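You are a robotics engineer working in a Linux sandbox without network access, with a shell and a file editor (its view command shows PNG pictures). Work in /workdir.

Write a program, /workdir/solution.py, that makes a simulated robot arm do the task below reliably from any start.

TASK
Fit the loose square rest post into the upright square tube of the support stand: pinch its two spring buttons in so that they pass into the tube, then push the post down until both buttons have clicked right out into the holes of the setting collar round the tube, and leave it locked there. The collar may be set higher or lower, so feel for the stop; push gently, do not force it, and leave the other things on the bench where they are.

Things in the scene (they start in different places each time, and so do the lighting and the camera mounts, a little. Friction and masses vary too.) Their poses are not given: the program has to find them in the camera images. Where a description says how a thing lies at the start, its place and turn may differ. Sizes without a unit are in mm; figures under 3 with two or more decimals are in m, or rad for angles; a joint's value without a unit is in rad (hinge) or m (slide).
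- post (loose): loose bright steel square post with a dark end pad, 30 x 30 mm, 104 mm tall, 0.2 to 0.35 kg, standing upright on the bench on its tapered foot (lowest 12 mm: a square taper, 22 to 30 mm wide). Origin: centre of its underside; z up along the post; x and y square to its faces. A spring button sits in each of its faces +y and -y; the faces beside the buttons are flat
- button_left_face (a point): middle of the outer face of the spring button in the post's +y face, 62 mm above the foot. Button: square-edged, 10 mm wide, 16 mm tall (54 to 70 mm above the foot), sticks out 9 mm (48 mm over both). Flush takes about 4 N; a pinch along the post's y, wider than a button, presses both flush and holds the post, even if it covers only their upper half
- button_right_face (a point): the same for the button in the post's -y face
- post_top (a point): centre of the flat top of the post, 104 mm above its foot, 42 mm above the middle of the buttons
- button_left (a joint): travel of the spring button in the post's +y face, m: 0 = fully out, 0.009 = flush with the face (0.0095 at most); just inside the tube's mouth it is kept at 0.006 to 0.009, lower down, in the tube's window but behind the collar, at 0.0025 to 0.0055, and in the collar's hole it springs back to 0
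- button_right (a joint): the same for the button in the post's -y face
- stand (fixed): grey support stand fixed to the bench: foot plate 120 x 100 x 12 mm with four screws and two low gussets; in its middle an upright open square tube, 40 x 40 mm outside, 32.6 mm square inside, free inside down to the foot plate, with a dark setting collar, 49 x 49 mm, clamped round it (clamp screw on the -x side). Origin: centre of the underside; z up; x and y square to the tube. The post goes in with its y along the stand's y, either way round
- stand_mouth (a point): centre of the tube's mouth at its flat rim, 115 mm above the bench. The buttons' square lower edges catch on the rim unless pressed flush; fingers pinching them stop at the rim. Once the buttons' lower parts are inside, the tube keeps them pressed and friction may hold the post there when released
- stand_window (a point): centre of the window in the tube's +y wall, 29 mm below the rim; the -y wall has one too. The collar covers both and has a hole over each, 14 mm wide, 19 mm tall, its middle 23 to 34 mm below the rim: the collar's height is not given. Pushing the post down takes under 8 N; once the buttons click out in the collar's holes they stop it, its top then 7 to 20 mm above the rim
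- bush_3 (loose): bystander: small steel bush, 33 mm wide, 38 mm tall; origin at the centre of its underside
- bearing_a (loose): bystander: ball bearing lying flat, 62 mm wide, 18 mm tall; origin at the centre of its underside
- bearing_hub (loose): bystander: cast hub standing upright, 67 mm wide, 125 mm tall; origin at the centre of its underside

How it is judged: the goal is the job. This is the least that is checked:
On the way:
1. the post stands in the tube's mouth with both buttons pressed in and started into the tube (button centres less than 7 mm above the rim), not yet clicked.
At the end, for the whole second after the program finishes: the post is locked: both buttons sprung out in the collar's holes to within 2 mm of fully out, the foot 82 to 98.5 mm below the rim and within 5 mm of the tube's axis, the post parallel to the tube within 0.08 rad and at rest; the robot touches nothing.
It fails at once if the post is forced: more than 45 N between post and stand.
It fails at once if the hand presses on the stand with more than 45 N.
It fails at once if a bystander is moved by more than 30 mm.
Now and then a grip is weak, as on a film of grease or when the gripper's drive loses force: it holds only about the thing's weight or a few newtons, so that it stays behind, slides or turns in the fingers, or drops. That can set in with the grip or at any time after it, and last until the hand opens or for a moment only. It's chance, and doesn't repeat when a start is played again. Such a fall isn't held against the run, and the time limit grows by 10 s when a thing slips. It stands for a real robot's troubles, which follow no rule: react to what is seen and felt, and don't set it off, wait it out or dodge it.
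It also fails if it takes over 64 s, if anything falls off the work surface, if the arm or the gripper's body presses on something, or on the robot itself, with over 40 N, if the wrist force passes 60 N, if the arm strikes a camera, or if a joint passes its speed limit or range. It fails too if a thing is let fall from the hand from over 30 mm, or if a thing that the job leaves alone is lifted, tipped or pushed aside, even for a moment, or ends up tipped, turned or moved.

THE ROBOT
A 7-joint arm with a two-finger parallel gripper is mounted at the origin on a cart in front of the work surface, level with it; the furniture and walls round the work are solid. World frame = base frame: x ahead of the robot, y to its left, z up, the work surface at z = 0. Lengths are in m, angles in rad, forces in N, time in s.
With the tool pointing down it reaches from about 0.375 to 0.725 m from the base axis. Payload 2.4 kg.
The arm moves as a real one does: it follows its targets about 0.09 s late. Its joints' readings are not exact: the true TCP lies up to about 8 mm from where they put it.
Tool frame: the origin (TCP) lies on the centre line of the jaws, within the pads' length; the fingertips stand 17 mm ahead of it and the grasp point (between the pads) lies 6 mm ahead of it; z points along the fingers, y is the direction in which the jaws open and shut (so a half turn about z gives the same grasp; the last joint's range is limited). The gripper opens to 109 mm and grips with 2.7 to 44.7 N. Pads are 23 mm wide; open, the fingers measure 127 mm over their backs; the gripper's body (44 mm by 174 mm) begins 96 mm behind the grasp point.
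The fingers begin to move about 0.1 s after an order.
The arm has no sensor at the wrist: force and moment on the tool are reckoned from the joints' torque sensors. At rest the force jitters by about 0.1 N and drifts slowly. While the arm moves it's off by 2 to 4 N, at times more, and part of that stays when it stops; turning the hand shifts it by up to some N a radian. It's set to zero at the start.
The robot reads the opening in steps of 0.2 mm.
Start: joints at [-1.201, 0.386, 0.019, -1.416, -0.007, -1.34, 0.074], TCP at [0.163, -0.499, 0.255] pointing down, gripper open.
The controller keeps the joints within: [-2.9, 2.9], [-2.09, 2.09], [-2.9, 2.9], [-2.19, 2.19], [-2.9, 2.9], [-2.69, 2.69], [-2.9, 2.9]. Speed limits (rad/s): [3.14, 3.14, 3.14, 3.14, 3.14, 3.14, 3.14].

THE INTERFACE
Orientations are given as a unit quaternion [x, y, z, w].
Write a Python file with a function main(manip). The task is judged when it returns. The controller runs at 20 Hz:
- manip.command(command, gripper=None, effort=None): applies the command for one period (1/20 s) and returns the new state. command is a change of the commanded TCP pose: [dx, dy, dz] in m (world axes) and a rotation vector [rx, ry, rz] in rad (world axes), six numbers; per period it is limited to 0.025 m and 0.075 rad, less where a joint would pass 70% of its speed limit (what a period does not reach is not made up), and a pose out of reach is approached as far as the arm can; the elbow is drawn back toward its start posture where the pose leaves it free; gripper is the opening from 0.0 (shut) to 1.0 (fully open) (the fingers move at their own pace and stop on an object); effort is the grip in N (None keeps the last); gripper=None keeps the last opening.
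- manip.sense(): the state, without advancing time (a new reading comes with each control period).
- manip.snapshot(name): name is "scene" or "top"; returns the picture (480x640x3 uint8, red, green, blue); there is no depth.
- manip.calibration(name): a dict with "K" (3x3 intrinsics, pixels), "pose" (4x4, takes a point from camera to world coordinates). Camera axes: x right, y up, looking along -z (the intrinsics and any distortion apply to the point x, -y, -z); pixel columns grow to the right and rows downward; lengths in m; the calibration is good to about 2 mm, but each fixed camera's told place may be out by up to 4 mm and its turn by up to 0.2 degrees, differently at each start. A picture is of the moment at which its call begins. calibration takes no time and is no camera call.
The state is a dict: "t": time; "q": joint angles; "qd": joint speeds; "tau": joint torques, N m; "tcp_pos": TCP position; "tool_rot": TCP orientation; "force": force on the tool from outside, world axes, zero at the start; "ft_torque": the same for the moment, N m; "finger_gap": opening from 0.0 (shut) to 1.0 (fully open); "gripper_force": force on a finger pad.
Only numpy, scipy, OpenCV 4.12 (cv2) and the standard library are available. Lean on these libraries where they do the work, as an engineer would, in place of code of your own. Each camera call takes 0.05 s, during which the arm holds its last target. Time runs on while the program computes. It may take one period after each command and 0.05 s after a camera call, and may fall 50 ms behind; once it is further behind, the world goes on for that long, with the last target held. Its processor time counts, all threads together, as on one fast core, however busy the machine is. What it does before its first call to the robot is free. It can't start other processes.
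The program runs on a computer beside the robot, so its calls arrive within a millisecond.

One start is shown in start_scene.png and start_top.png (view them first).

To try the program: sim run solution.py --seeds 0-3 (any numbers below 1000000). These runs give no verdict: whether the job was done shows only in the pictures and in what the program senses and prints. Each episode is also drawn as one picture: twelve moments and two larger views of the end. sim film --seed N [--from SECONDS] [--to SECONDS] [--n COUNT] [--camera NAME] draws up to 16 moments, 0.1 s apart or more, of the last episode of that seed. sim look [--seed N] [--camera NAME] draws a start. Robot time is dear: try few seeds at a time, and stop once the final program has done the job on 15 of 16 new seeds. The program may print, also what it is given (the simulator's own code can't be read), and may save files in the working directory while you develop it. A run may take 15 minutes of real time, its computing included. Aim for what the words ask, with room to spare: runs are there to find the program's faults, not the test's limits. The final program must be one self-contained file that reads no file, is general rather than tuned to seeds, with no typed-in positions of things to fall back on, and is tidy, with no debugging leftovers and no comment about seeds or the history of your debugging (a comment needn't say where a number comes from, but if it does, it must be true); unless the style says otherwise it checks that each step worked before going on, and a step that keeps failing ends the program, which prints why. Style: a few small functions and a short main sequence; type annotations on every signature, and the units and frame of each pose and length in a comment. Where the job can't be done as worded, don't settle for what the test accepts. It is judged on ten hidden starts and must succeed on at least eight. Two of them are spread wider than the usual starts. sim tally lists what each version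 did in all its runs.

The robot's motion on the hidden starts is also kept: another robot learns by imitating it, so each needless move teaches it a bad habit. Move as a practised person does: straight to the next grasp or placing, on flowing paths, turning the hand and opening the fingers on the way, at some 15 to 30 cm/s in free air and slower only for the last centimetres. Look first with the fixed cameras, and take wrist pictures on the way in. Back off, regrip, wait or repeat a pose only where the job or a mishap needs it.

View /workdir/start_scene.png

View /workdir/start_top.png

```bash
cd /workdir; ls -la; sim --help; sim run --help; sim look --help; sim film --help; python3 -V; nproc
```

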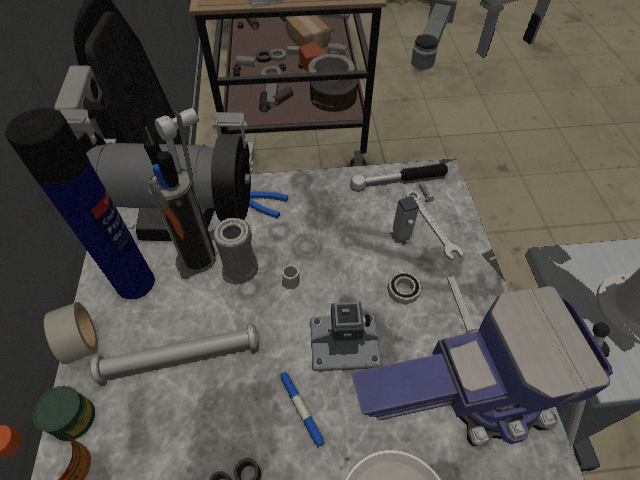

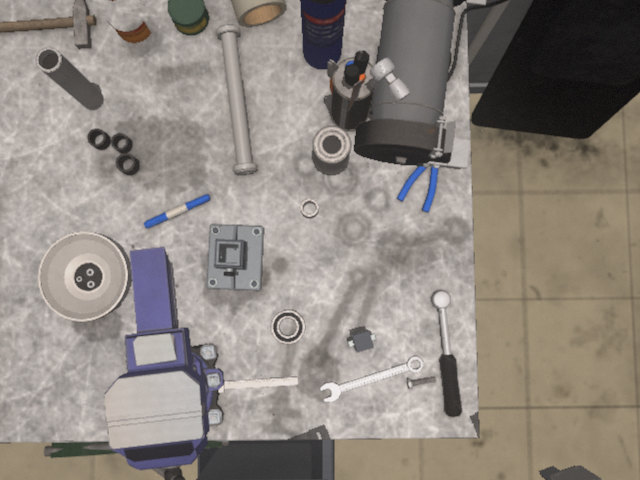

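```text
total 944
drwxr-xr-x  3 agent agent   4096 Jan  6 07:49 .
drwxr-xr-x 23 root  root    4096 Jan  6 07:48 ..
drwxr-xr-x  2 agent agent   4096 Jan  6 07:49 pics
-rw-r--r--  1 agent agent 507641 Jan  1  1970 start_scene.png
-rw-r--r--  1 agent agent 444147 Jan  1  1970 start_top.png
usage: sim [-h] {run,look,film,tally} ...

positional arguments:
  {run,look,film,tally}

options:
  -h, --help            show this help message and exit
usage: sim run [-h] [--seeds SEEDS] [--film] program

positional arguments:
  program

options:
  -h, --help     show this help message and exit
  --seeds SEEDS
  --film
usage: sim look [-h] [--seed SEED] [--camera CAMERA]

options:
  -h, --help       show this help message and exit
  --seed SEED
  --camera CAMERA
usage: sim film [-h] [--seed SEED] [--from START] [--to STOP] [--n N]
                [--camera CAMERA]

options:
  -h, --help       show this help message and exit
  --seed SEED
  --from START
  --to STOP
  --n N
  --camera CAMERA
Python 3.13.15
4
```

```bash
cd /workdir; mkdir -p data; cat > grab.py <<'E'
import numpy as np, cv2, pickle, time, os
def main(manip):
    d={'state':manip.sense()}
    for n in ('scene','top'):
        d[n]=[manip.snapshot(n) for _ in range(3)]; d[n+'_cal']=manip.calibration(n)
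    print(d['state'], d['scene_cal'], d['top_cal'])
    i=len(os.listdir('data'))
    pickle.dump(d,open(f'data/g_{time.time():.3f}.pkl','wb'))
E
sim run grab.py --seeds 0-1; ls data pics; sim look --seed 2; ls pics; sim tally
```

```text
seed 0: ran (1.6 s)
  peaks (forces smoothed over 0.04 s; joint_speed as a share of its limit): {'wrist_N': 0.01, 'joint_speed': 0.0}
  printed:
    {'t': 0.0, 'q': array([-1.20286864,  0.38825143,  0.02191446, -1.41637281, -0.00469886,
           -1.34181703,  0.07533084]), 'qd': array([-0.00237705, -0.00092228, -0.00232163,  0.00037609,  0.00131806,
            0.00354663,  0.00024171]), 'tau': array([-9.19784669e-02, -1.92566227e+01, -1.06696533e+00,  1.04504805e+01,
           -3.80473127e-01,  2.51956088e-02,  5.38690450e-03]), 'tcp_pos': array([ 0.1634652 , -0.49832538,  0.25392671]), 'tool_rot': array([ 0.80896001, -0.58785591, -0.00104602, -0.00283431]), 'force': array([0., 0., 0.]), 'ft_torque': array([-0.00138404, -0.00089525, -0.00208182]), 'gripper_force': 0.0, 'finger_gap': 0.9998347107438016} {'K': array([[456.59855   ,   0.        , 319.49921848],
           [  0.        , 456.59855   , 238.69689371],
           [  0.        ,   0.        ,   1.        ]]), 'pose': array([[-0.9884097 , -0.12735744,  0.08262167,  0.63403916],
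           [ 0.15123801, -0.77888146,  0.60866307,  0.34590907],
           [-0.01316529,  0.61410402,  0.78911528,  0.75734058],
           [ 0.        ,  0.        ,  0.        ,  1.        ]])} {'K': array([[762.71635969,   0.        , 320.07693385],
           [  0.        , 762.71635969, 228.9859889 ],
           [  0.        ,   0.        ,   1.        ]]), 'pose': array([[ 0.00410479,  0.99744947, -0.07125803,  0.50089314],
           [-0.99999007,  0.00421815,  0.00144051, -0.1362341 ],
           [ 0.00173742,  0.07125141,  0.99745688,  1.4047964 ],
           [ 0.        ,  0.        ,  0.        ,  1.        ]])}
seed 1: ran (1.6 s)
  peaks (forces smoothed over 0.04 s; joint_speed as a share of its limit): {'wrist_N': 0.01, 'joint_speed': 0.0}
  printed:
    {'t': 0.0, 'q': array([-1.20284919,  0.38826926,  0.02188734, -1.41639217, -0.00469337,
           -1.3417656 ,  0.07529241]), 'qd': array([-2.03420768e-03, -5.15848085e-05,  2.15140029e-03,  2.40432451e-03,
            1.61235702e-03,  1.76701479e-03,  9.13397167e-04]), 'tau': array([-9.11926174e-02, -1.92507752e+01, -1.06415424e+00,  1.04574412e+01,
           -3.75264278e-01,  2.74414457e-02,  5.29534890e-03]), 'tcp_pos': array([ 0.1634672 , -0.49833253,  0.25391136]), 'tool_rot': array([ 0.80896929, -0.58784318, -0.00104117, -0.00282872]), 'force': array([0., 0., 0.]), 'ft_torque': array([ 0.00205436, -0.00470029,  0.00139063]), 'gripper_force': 0.0, 'finger_gap': 0.9998347107438016} {'K': array([[456.59855   ,   0.        , 319.49921848],
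           [  0.        , 456.59855   , 238.69689371],
           [  0.        ,   0.        ,   1.        ]]), 'pose': array([[-0.99639504, -0.06908675,  0.04923352,  0.64934504],
           [ 0.08481389, -0.79839559,  0.59613009,  0.36370972],
           [-0.00187686,  0.59815676,  0.80137692,  0.76192515],
           [ 0.        ,  0.        ,  0.        ,  1.        ]])} {'K': array([[762.71635969,   0.        , 320.07693385],
           [  0.        , 762.71635969, 228.9859889 ],
           [  0.        ,   0.        ,   1.        ]]), 'pose': array([[-0.01937516,  0.99872994, -0.04650921,  0.50314292],
           [-0.99978807, -0.01902998,  0.00785326, -0.14767967],
           [ 0.00695822,  0.04665151,  0.99888699,  1.40190063],
           [ 0.        ,  0.        ,  0.        ,  1.        ]])}
2 run
data:
g_1799221859.582.pkl
g_1799221859.705.pkl

pics:
picture: /workdir/pics/look_1.png
look_1.png
version 1, grab.py: 2 runs, on seeds 0-1; peak wrist force 0 N, highest fall 0 mm, largest shift of a thing to be left alone 0 mm
The program as it stands hasn't run.
```

```bash
cd /workdir; for s in 3 4 5 6 7 8 9; do sim look --seed $s; done; sim look --seed 2 --camera top; sim look --seed 2 --camera foo;  python3 -c "
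import cv2,glob
for f in sorted(glob.glob('pics/*')): print(f,cv2.imread(f).shape)"
```

View /workdir/pics/look_1.png

```text
picture: /workdir/pics/look_2.png
picture: /workdir/pics/look_3.png
picture: /workdir/pics/look_4.png
picture: /workdir/pics/look_5.png
picture: /workdir/pics/look_6.png
picture: /workdir/pics/look_7.png
picture: /workdir/pics/look_8.png
picture: /workdir/pics/look_9.png
pics/look_1.png (480, 640, 3)
pics/look_2.png (480, 640, 3)
pics/look_3.png (480, 640, 3)
pics/look_4.png (480, 640, 3)
pics/look_5.png (480, 640, 3)
pics/look_6.png (480, 640, 3)
pics/look_7.png (480, 640, 3)
pics/look_8.png (480, 640, 3)
pics/look_9.png (480, 640, 3)
refused: cameras: scene, top
```

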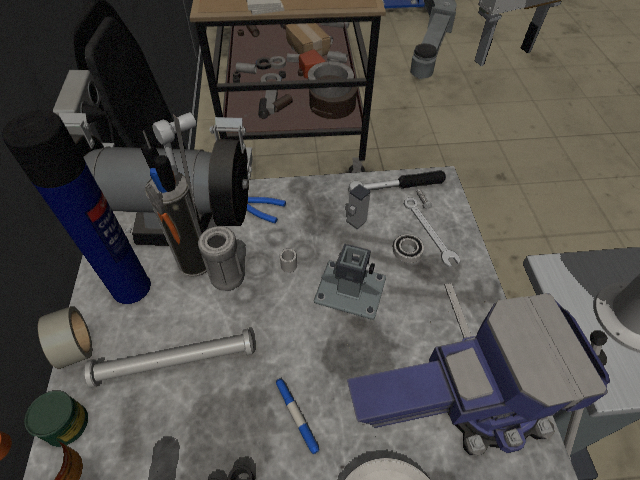

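```bash
cd /workdir; python3 -c "
import cv2,glob,numpy as np,pickle
ims=[cv2.imread(f'pics/look_{i}.png')[130:400,190:520] for i in range(1,9)]
ims.append(cv2.imread('start_scene.png')[130:400,190:520])
m=np.vstack([np.hstack(ims[i:i+3]) for i in (0,3,6)])
cv2.imwrite('m.png',cv2.resize(m,None,fx=1.8,fy=1.8,interpolation=cv2.INTER_CUBIC))
r=[]
for f in sorted(glob.glob('data/g*')):
    d=pickle.load(open(f,'rb'))
    print(np.std(d['scene'][0].astype(float)-d['scene'][1]),np.std(d['top'][0].astype(float)-d['top'][1]))
    r.append(np.hstack([d['scene'][0][160:390,270:480],d['top'][0][170:400,190:420]])[...,::-1])
cv2.imwrite('m2.png',cv2.resize(np.vstack(r),None,fx=4,fy=4,interpolation=cv2.INTER_CUBIC))
"
```

View /workdir/m.png

View /workdir/m2.png

```text
3.2797910217446637 1.8374887783543739
3.0008617415619487 1.7239333575405258
```

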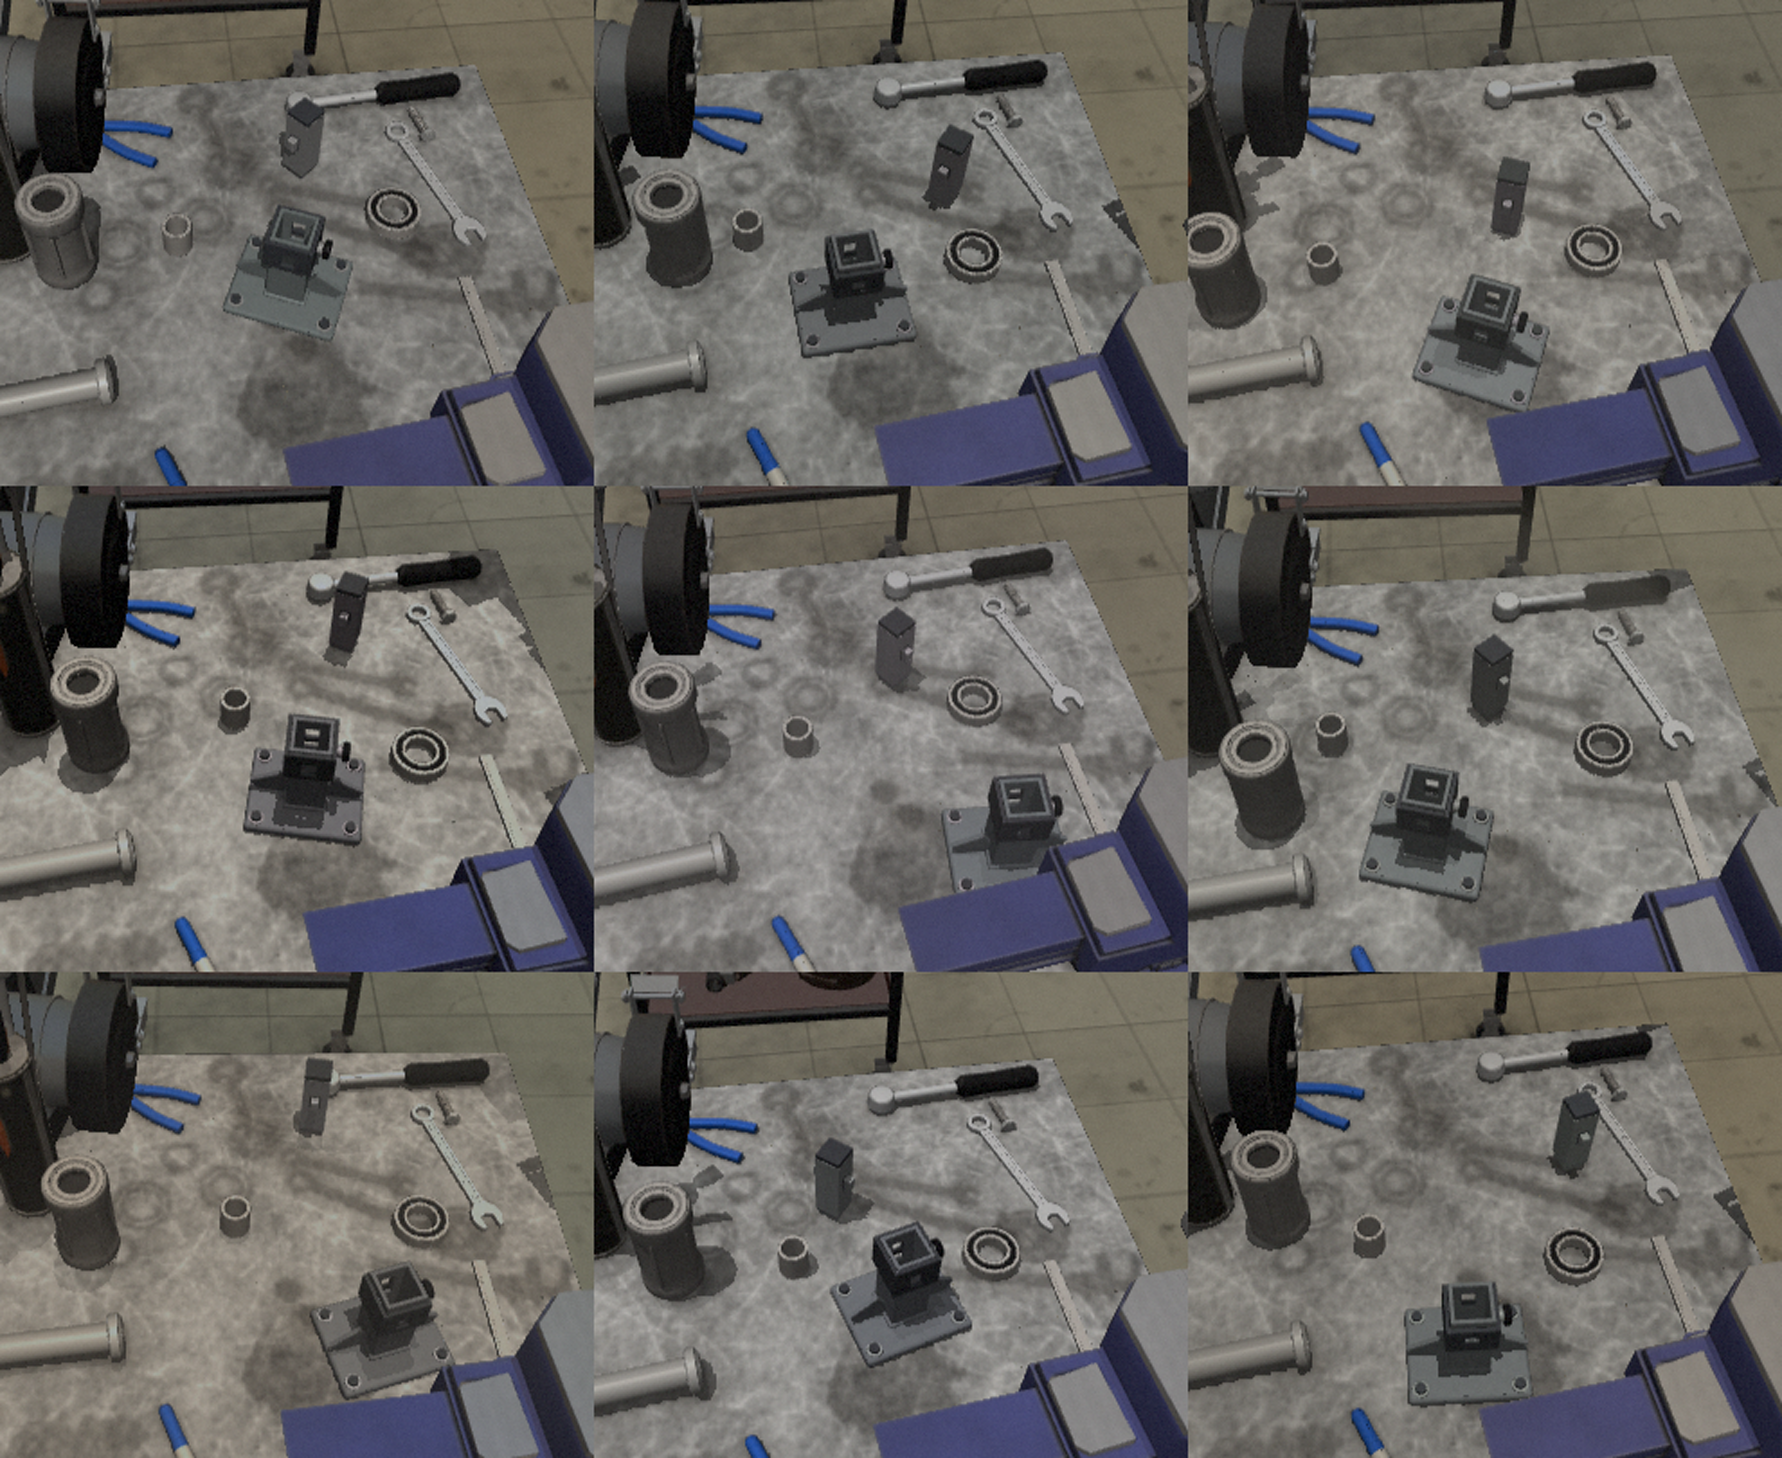

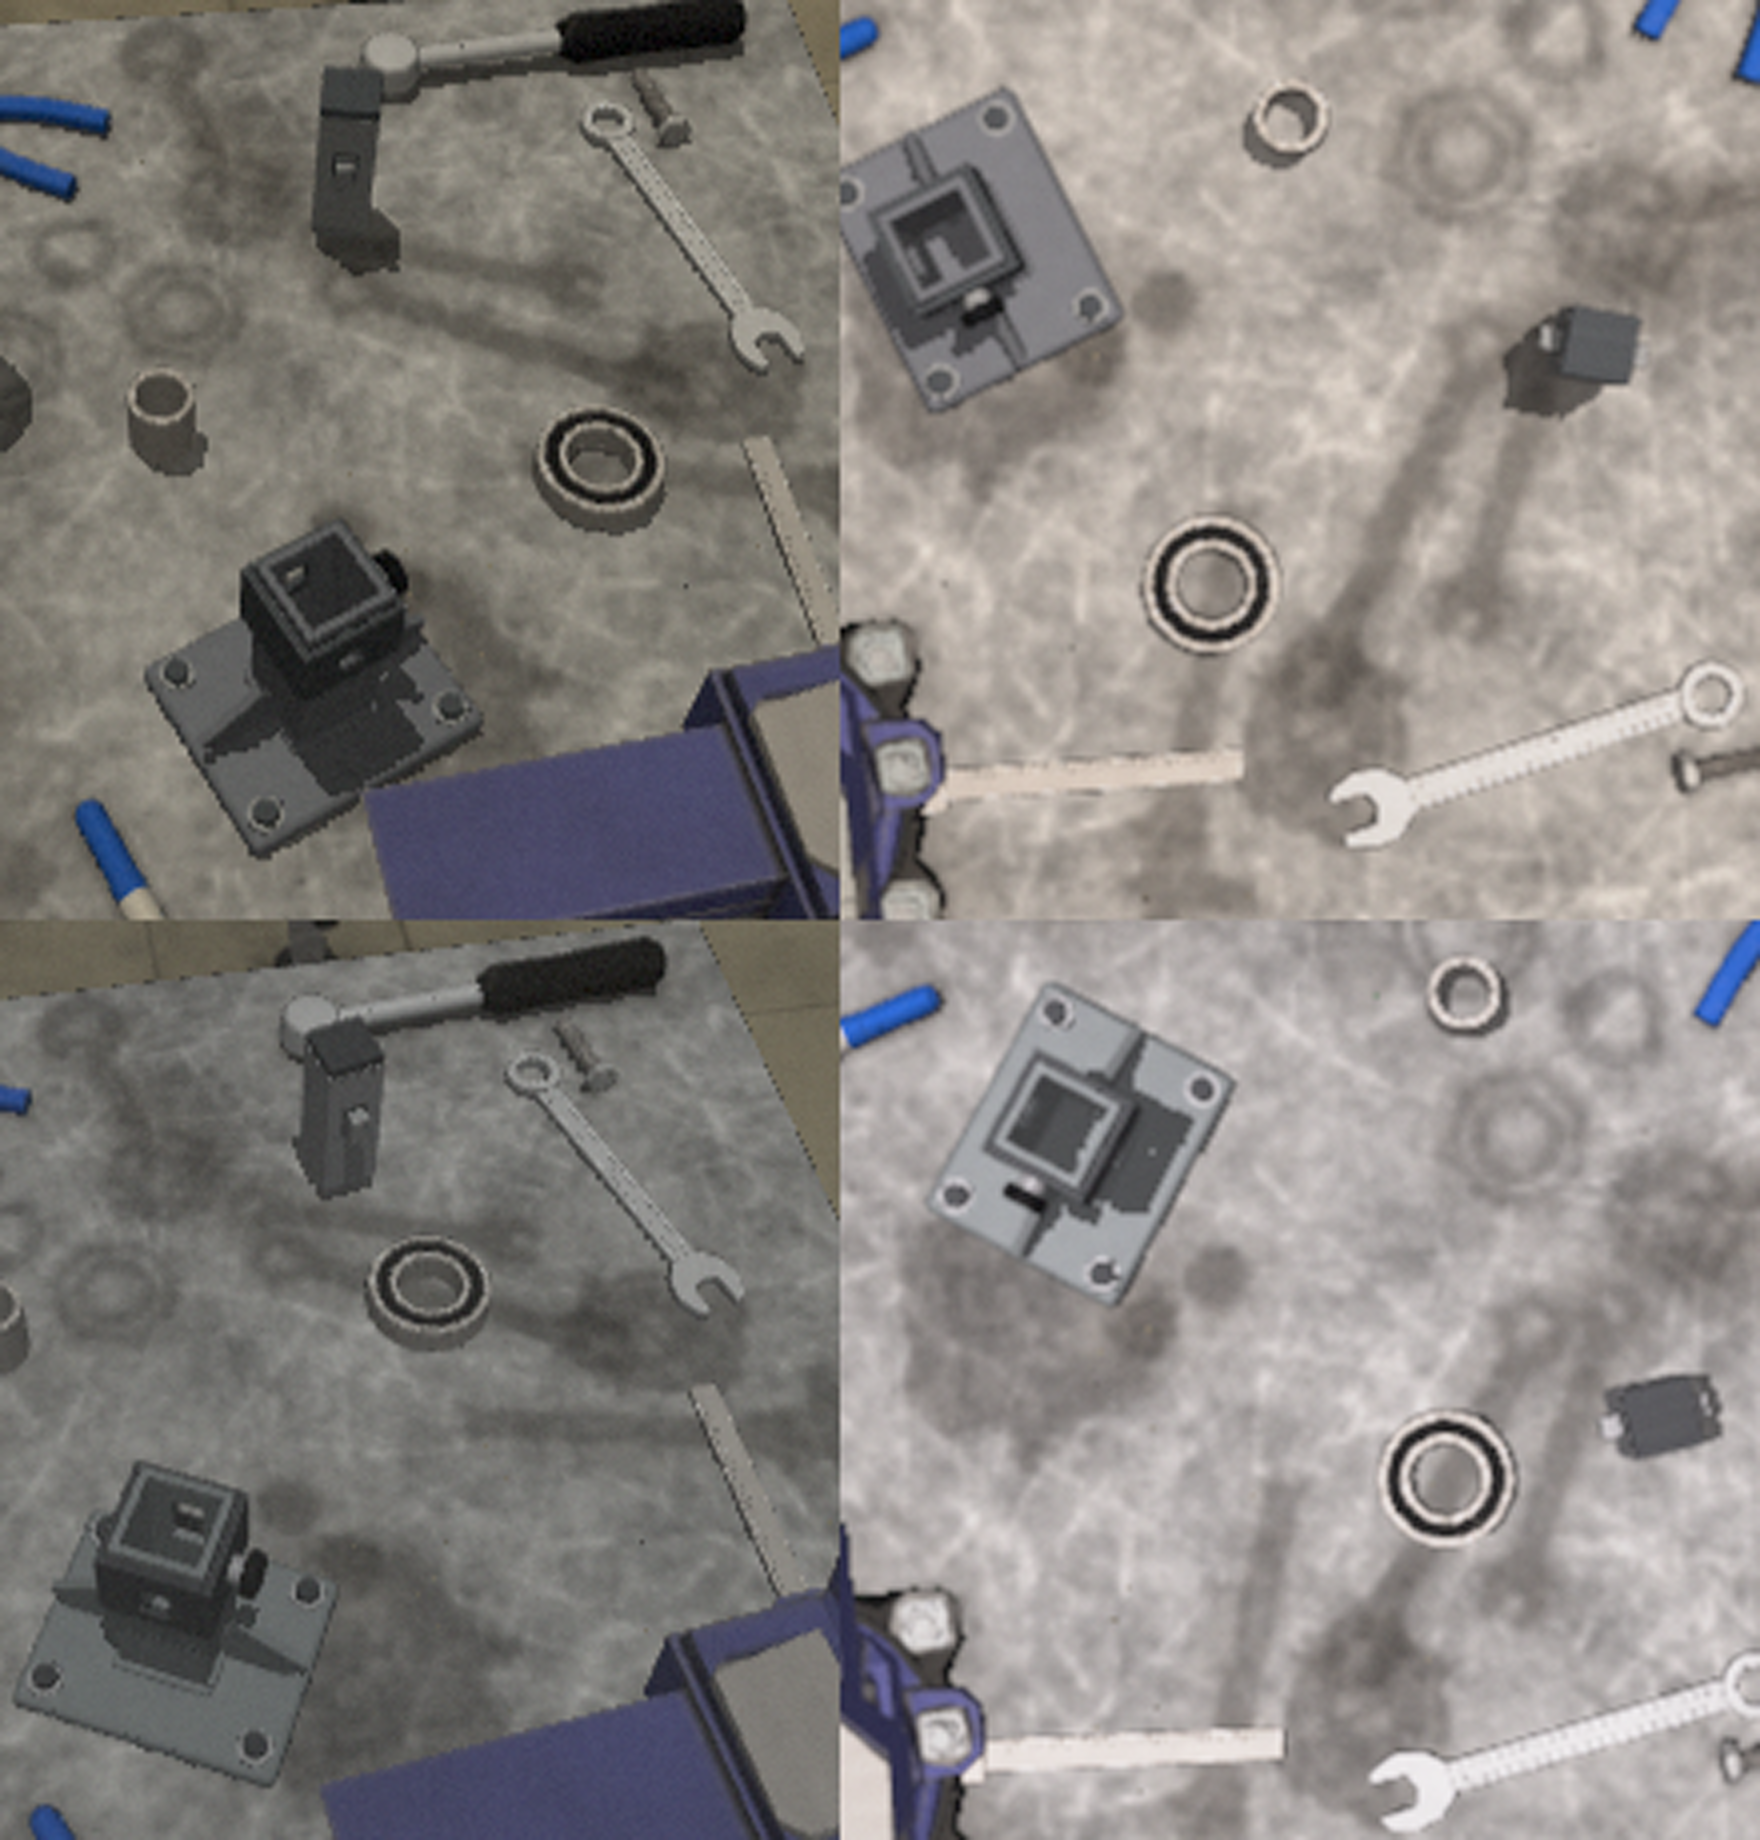

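```bash
cd /workdir; sed -i '/print(/d' grab.py; sim run grab.py --seeds 2-11 | tail -3; ls data; python3 -c "
import cv2,glob,numpy as np,pickle
def rect(im,c,z,x0=.3,x1=.75,y0=-.45,y1=.1,s=.001):
    K=c['K'];T=np.linalg.inv(c['pose']);P=K@np.diag([1,-1,-1])@T[:3]
    A=np.array([[0,-s,x1],[-s,0,y1],[0,0,z],[0,0,1]])
    return cv2.warpPerspective(im,P@A,(int((y1-y0)/s),int((x1-x0)/s)),flags=cv2.INTER_CUBIC|cv2.WARP_INVERSE_MAP)
r=[]
for f in sorted(glob.glob('data/g*')):
    d=pickle.load(open(f,'rb'))
    r.append(rect(d['top'][0],d['top_cal'],.104)[...,::-1])
cv2.imwrite('m2.png',np.vstack([np.hstack(r[i:i+3]) for i in (0,3,6,9)]))
"
```

View /workdir/m2.png

```text
seed 11: ran (1.6 s)
  peaks (forces smoothed over 0.04 s; joint_speed as a share of its limit): {'wrist_N': 0.01, 'joint_speed': 0.0}
10 run
g_1799221859.582.pkl
g_1799221859.705.pkl
g_1799222043.885.pkl
g_1799222044.317.pkl
g_1799222047.075.pkl
g_1799222047.234.pkl
g_1799222058.462.pkl
g_1799222060.878.pkl
g_1799222064.735.pkl
g_1799222065.876.pkl
g_1799222071.223.pkl
g_1799222073.160.pkl
```

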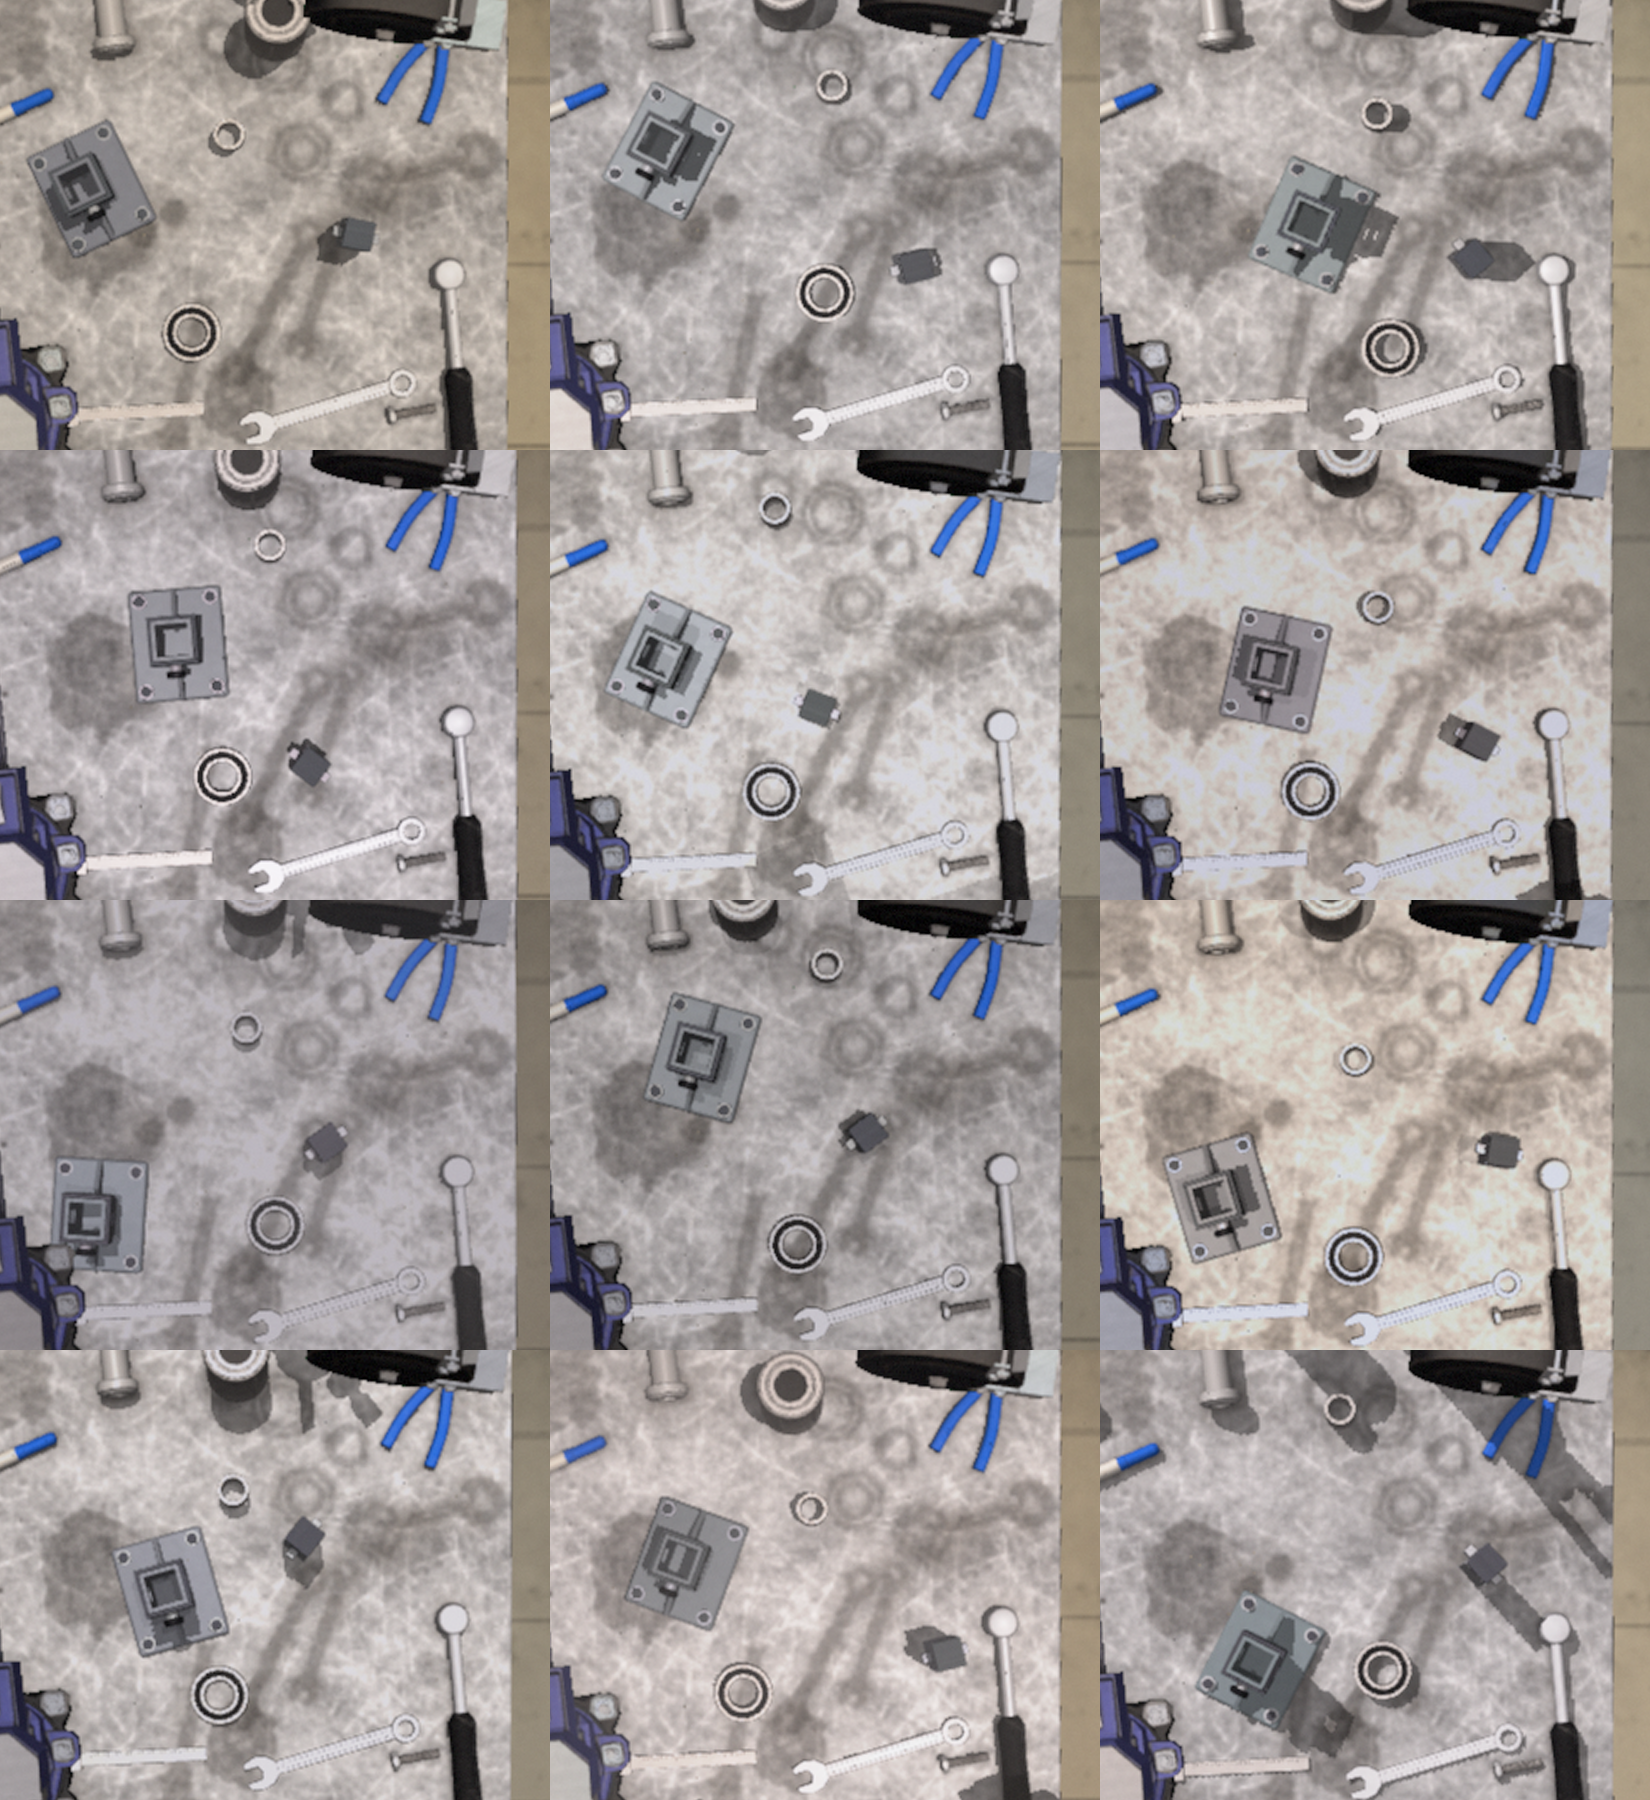

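```bash
cd /workdir; cat > explore.py <<'E'
import numpy as np, cv2, pickle, time
from scipy.spatial.transform import Rotation as R
def main(manip):
    s=manip.sense(); p=s['tcp_pos'].copy(); r=R.from_quat(s['tool_rot']); log=[]; shots=[]
    cal={n:manip.calibration(n) for n in('scene','top')}
    def shot():
        shots.append({'s':manip.sense(),'scene':manip.snapshot('scene'),'top':manip.snapshot('top')})
    def go(q,yaw,T,g=None):
        nonlocal p,r
        r1=R.from_euler('z',yaw)*R.from_euler('x',np.pi); n=int(T*20); dv=(r1*r.inv()).as_rotvec(); dp=np.array(q)-p; u0=0
        for i in range(1,n+9):
            t=min(1,i/n);u=t**3*(10-15*t+6*t*t)
            s=manip.command(np.r_[dp*(u-u0),dv*(u-u0)],g); p=p+dp*(u-u0);u0=u; log.append((p.copy(),s))
        r=r1; print(np.round((s['tcp_pos']-p)*1e3,2),np.round((R.from_quat(s['tool_rot'])*r.inv()).as_rotvec(),4),s['force'].round(2),s['q'].round(2),s['finger_gap'])
        shot()
    shot()
    go([.42,-.33,.2],-.5,2,.7)
    go([.5,-.27,.145],0,1)
    go([.5,-.27,.145],.7,1)
    go([.5,-.27,.145],-.7,1.6)
    go([.53,-.03,.2],0,1.6,0)
    pickle.dump((cal,log,shots),open('data/explore.pkl','wb'))
E
sim run explore.py --seeds 0; python3 -c "
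import cv2,pickle,numpy as np
cal,log,shots=pickle.load(open('data/explore.pkl','rb'))
cv2.imwrite('m.png',np.vstack([np.hstack([s[n] for s in shots[i:i+3]]) for i in (0,3) for n in ('scene','top')])[...,::-1])
for p,s in log[:60:2]+log[-40::2]: print(round(s['t'],2),((s['tcp_pos']-p)*1e3).round(1),s['force'].round(1),round(s['finger_gap'],3),round(s['gripper_force'],1))
"
```

View /workdir/m.png

```text
seed 0: ran (11.1 s)
  peaks (forces smoothed over 0.04 s; joint_speed as a share of its limit): {'wrist_N': 1.38, 'joint_speed': 0.43}
  printed:
    [-1.09 -1.05  1.57] [-0.0055 -0.0026  0.0007] [-4.13  1.1  -2.73] [-0.72  0.41  0.17 -1.53 -0.08 -1.2  -0.03] 0.699504132231405
    [-1.28 -1.02  1.64] [-0.0033 -0.0043  0.0008] [-8.27 -1.78 -1.47] [-0.57  0.52  0.21 -1.51 -0.12 -1.11 -0.34] 0.699504132231405
    [-1.64 -0.62  0.9 ] [ 0.0017 -0.0042  0.0009] [-8.06 -7.02 -1.26] [-0.6   0.52  0.26 -1.52 -0.14 -1.11 -1.02] 0.699504132231405
    [-0.07 -0.91  1.82] [-0.0063 -0.0027  0.0315] [-3.47  1.12 -1.33] [-0.38  0.57 -0.09 -1.45  0.05 -1.12  0.2 ] 0.699504132231405
    [-0.92 -1.14  2.6 ] [-0.0037 -0.0069  0.0316] [-7.16 -3.66 -0.17] [-0.06  0.41  0.1  -1.53 -0.05 -1.2   0.02] 0.0038016528925619835
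seed 0 drawn, picture: /workdir/pics/film_13_0.png
1 run
0.15 [-0.  -0.1  0. ] [ 0.   0.  -0.1] 1.0 0.0
0.25 [-1.  -0.7  0.2] [-0.1 -0.2  0. ] 0.971 0.0
0.35 [-3.4 -3.2  1. ] [-0.6 -0.8  0.4] 0.853 0.0
0.45 [-6.  -6.2  1.9] [-0.9 -1.7 -0.3] 0.732 0.0
0.55 [-8.9 -6.9  2.8] [-1.5 -1.  -1. ] 0.703 0.0
0.65 [-11.8  -7.8   3.5] [-0.7 -0.2  0.2] 0.701 0.0
0.75 [-14.1  -9.5   4.3] [-1.1  1.  -1.3] 0.7 0.0
0.85 [-16.2 -10.9   4.9] [-0.9  0.1  0.6] 0.7 0.0
0.95 [-17.9 -12.1   5.3] [-2.  -0.8 -0.5] 0.7 0.0
1.05 [-18.9 -12.8   5.6] [-2.1  0.5 -1.2] 0.7 0.0
1.15 [-19.2 -12.9   5.7] [-2.2 -0.2 -1.7] 0.7 0.0
1.25 [-18.9 -12.5   7. ] [-2.9 -1.   0.2] 0.7 0.0
1.35 [-17.1 -11.2   7.5] [-4.  -1.  -0.4] 0.7 0.0
1.45 [-13.8  -8.5   7.2] [-2.6  0.8 -1. ] 0.7 0.0
1.55 [-12.5  -6.5   5.8] [-4.3  0.  -1.1] 0.7 0.0
1.65 [-10.7  -4.2   4.8] [-1.7  1.1 -1.9] 0.7 0.0
1.75 [-8.  -3.4  4. ] [-3.2  1.  -2.8] 0.7 0.0
1.85 [-5.6 -2.5  3.1] [-3.2 -0.1 -1.6] 0.7 0.0
1.95 [-3.  -1.3  2.3] [-2.8  1.  -1.9] 0.7 0.0
2.05 [-1.5 -0.9  1.8] [-3.3  0.9 -2.5] 0.7 0.0
2.15 [-1.1 -0.9  1.6] [-3.8  1.1 -2.9] 0.7 0.0
2.25 [-1.2 -1.1  1.6] [-4.2  1.2 -2.8] 0.7 0.0
2.35 [-1.2 -1.1  1.6] [-4.   1.  -2.6] 0.7 0.0
2.45 [-1.1 -1.1  1.6] [-4.2  1.3 -2.8] 0.7 0.0
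2.65 [-1.1 -1.   1.6] [-3.7  1.1 -2.9] 0.7 0.0
2.75 [-2.8 -2.5  2.7] [-4.4  0.8 -2.6] 0.7 0.0
2.85 [-7.5 -7.2  5. ] [-4.6 -0.6 -2.5] 0.7 0.0
2.95 [-11.5 -11.7   8.2] [-4.3  0.1  0. ] 0.7 0.0
3.05 [-12.  -12.2  10.2] [-3.1 -0.6 -1.8] 0.7 0.0
3.15 [-11.5 -11.3  10.7] [-5.4 -2.4 -2.2] 0.7 0.0
7.75 [-0.7 -1.   1.1] [-3.2  1.5 -1.7] 0.7 0.0
7.85 [-1.3 -2.4  0.2] [-2.8  1.3 -1.3] 0.671 0.0
7.95 [-2.7 -6.9 -1. ] [-2.8  1.2 -1.6] 0.553 0.0
8.05 [ -4.  -12.4  -1.4] [-2.6  1.  -1.2] 0.42 0.0
8.15 [ -3.7 -15.4  -1.9] [-4.  -0.1 -0.8] 0.287 0.0
8.25 [ -3.3 -18.4  -2.4] [-5.8 -2.   0. ] 0.152 0.0
8.35 [ -3.3 -20.5  -2.8] [-5.3 -2.3 -0.2] 0.03 0.0
8.45 [ -3.3 -22.   -3.2] [-5.3 -0.2 -0.1] 0.004 0.0
8.55 [ -3.2 -22.4  -3.3] [-5.9  0.3 -0.8] 0.004 0.0
8.65 [ -3.  -21.4  -3. ] [-6.4 -1.9 -0.2] 0.004 0.0
8.75 [ -2.5 -17.8  -2.5] [-5.2 -0.7 -1.7] 0.004 0.0
8.85 [ -2.5 -13.4  -2.3] [-6.6 -1.  -0.3] 0.004 0.0
8.95 [ -3.5 -10.2  -2.1] [-8.4 -3.1 -0.6] 0.004 0.0
9.05 [-2.7 -7.1 -0.9] [-8.5 -3.6 -1.7] 0.004 0.0
9.15 [-2.  -4.1  0.1] [-7.3 -2.5 -0.8] 0.004 0.0
9.25 [-1.4 -1.9  0.9] [-7.6 -3.2  0.2] 0.004 0.0
9.35 [-1.  -0.7  1.5] [-6.7 -2.8  0.2] 0.004 0.0
9.45 [-1.  -1.1  1.9] [-7.3 -3.  -0.1] 0.004 0.0
9.55 [-1.  -1.2  2.2] [-7.  -3.1 -0.2] 0.004 0.0
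9.65 [-0.9 -1.2  2.5] [-7.2 -3.6 -0.1] 0.004 0.0
```

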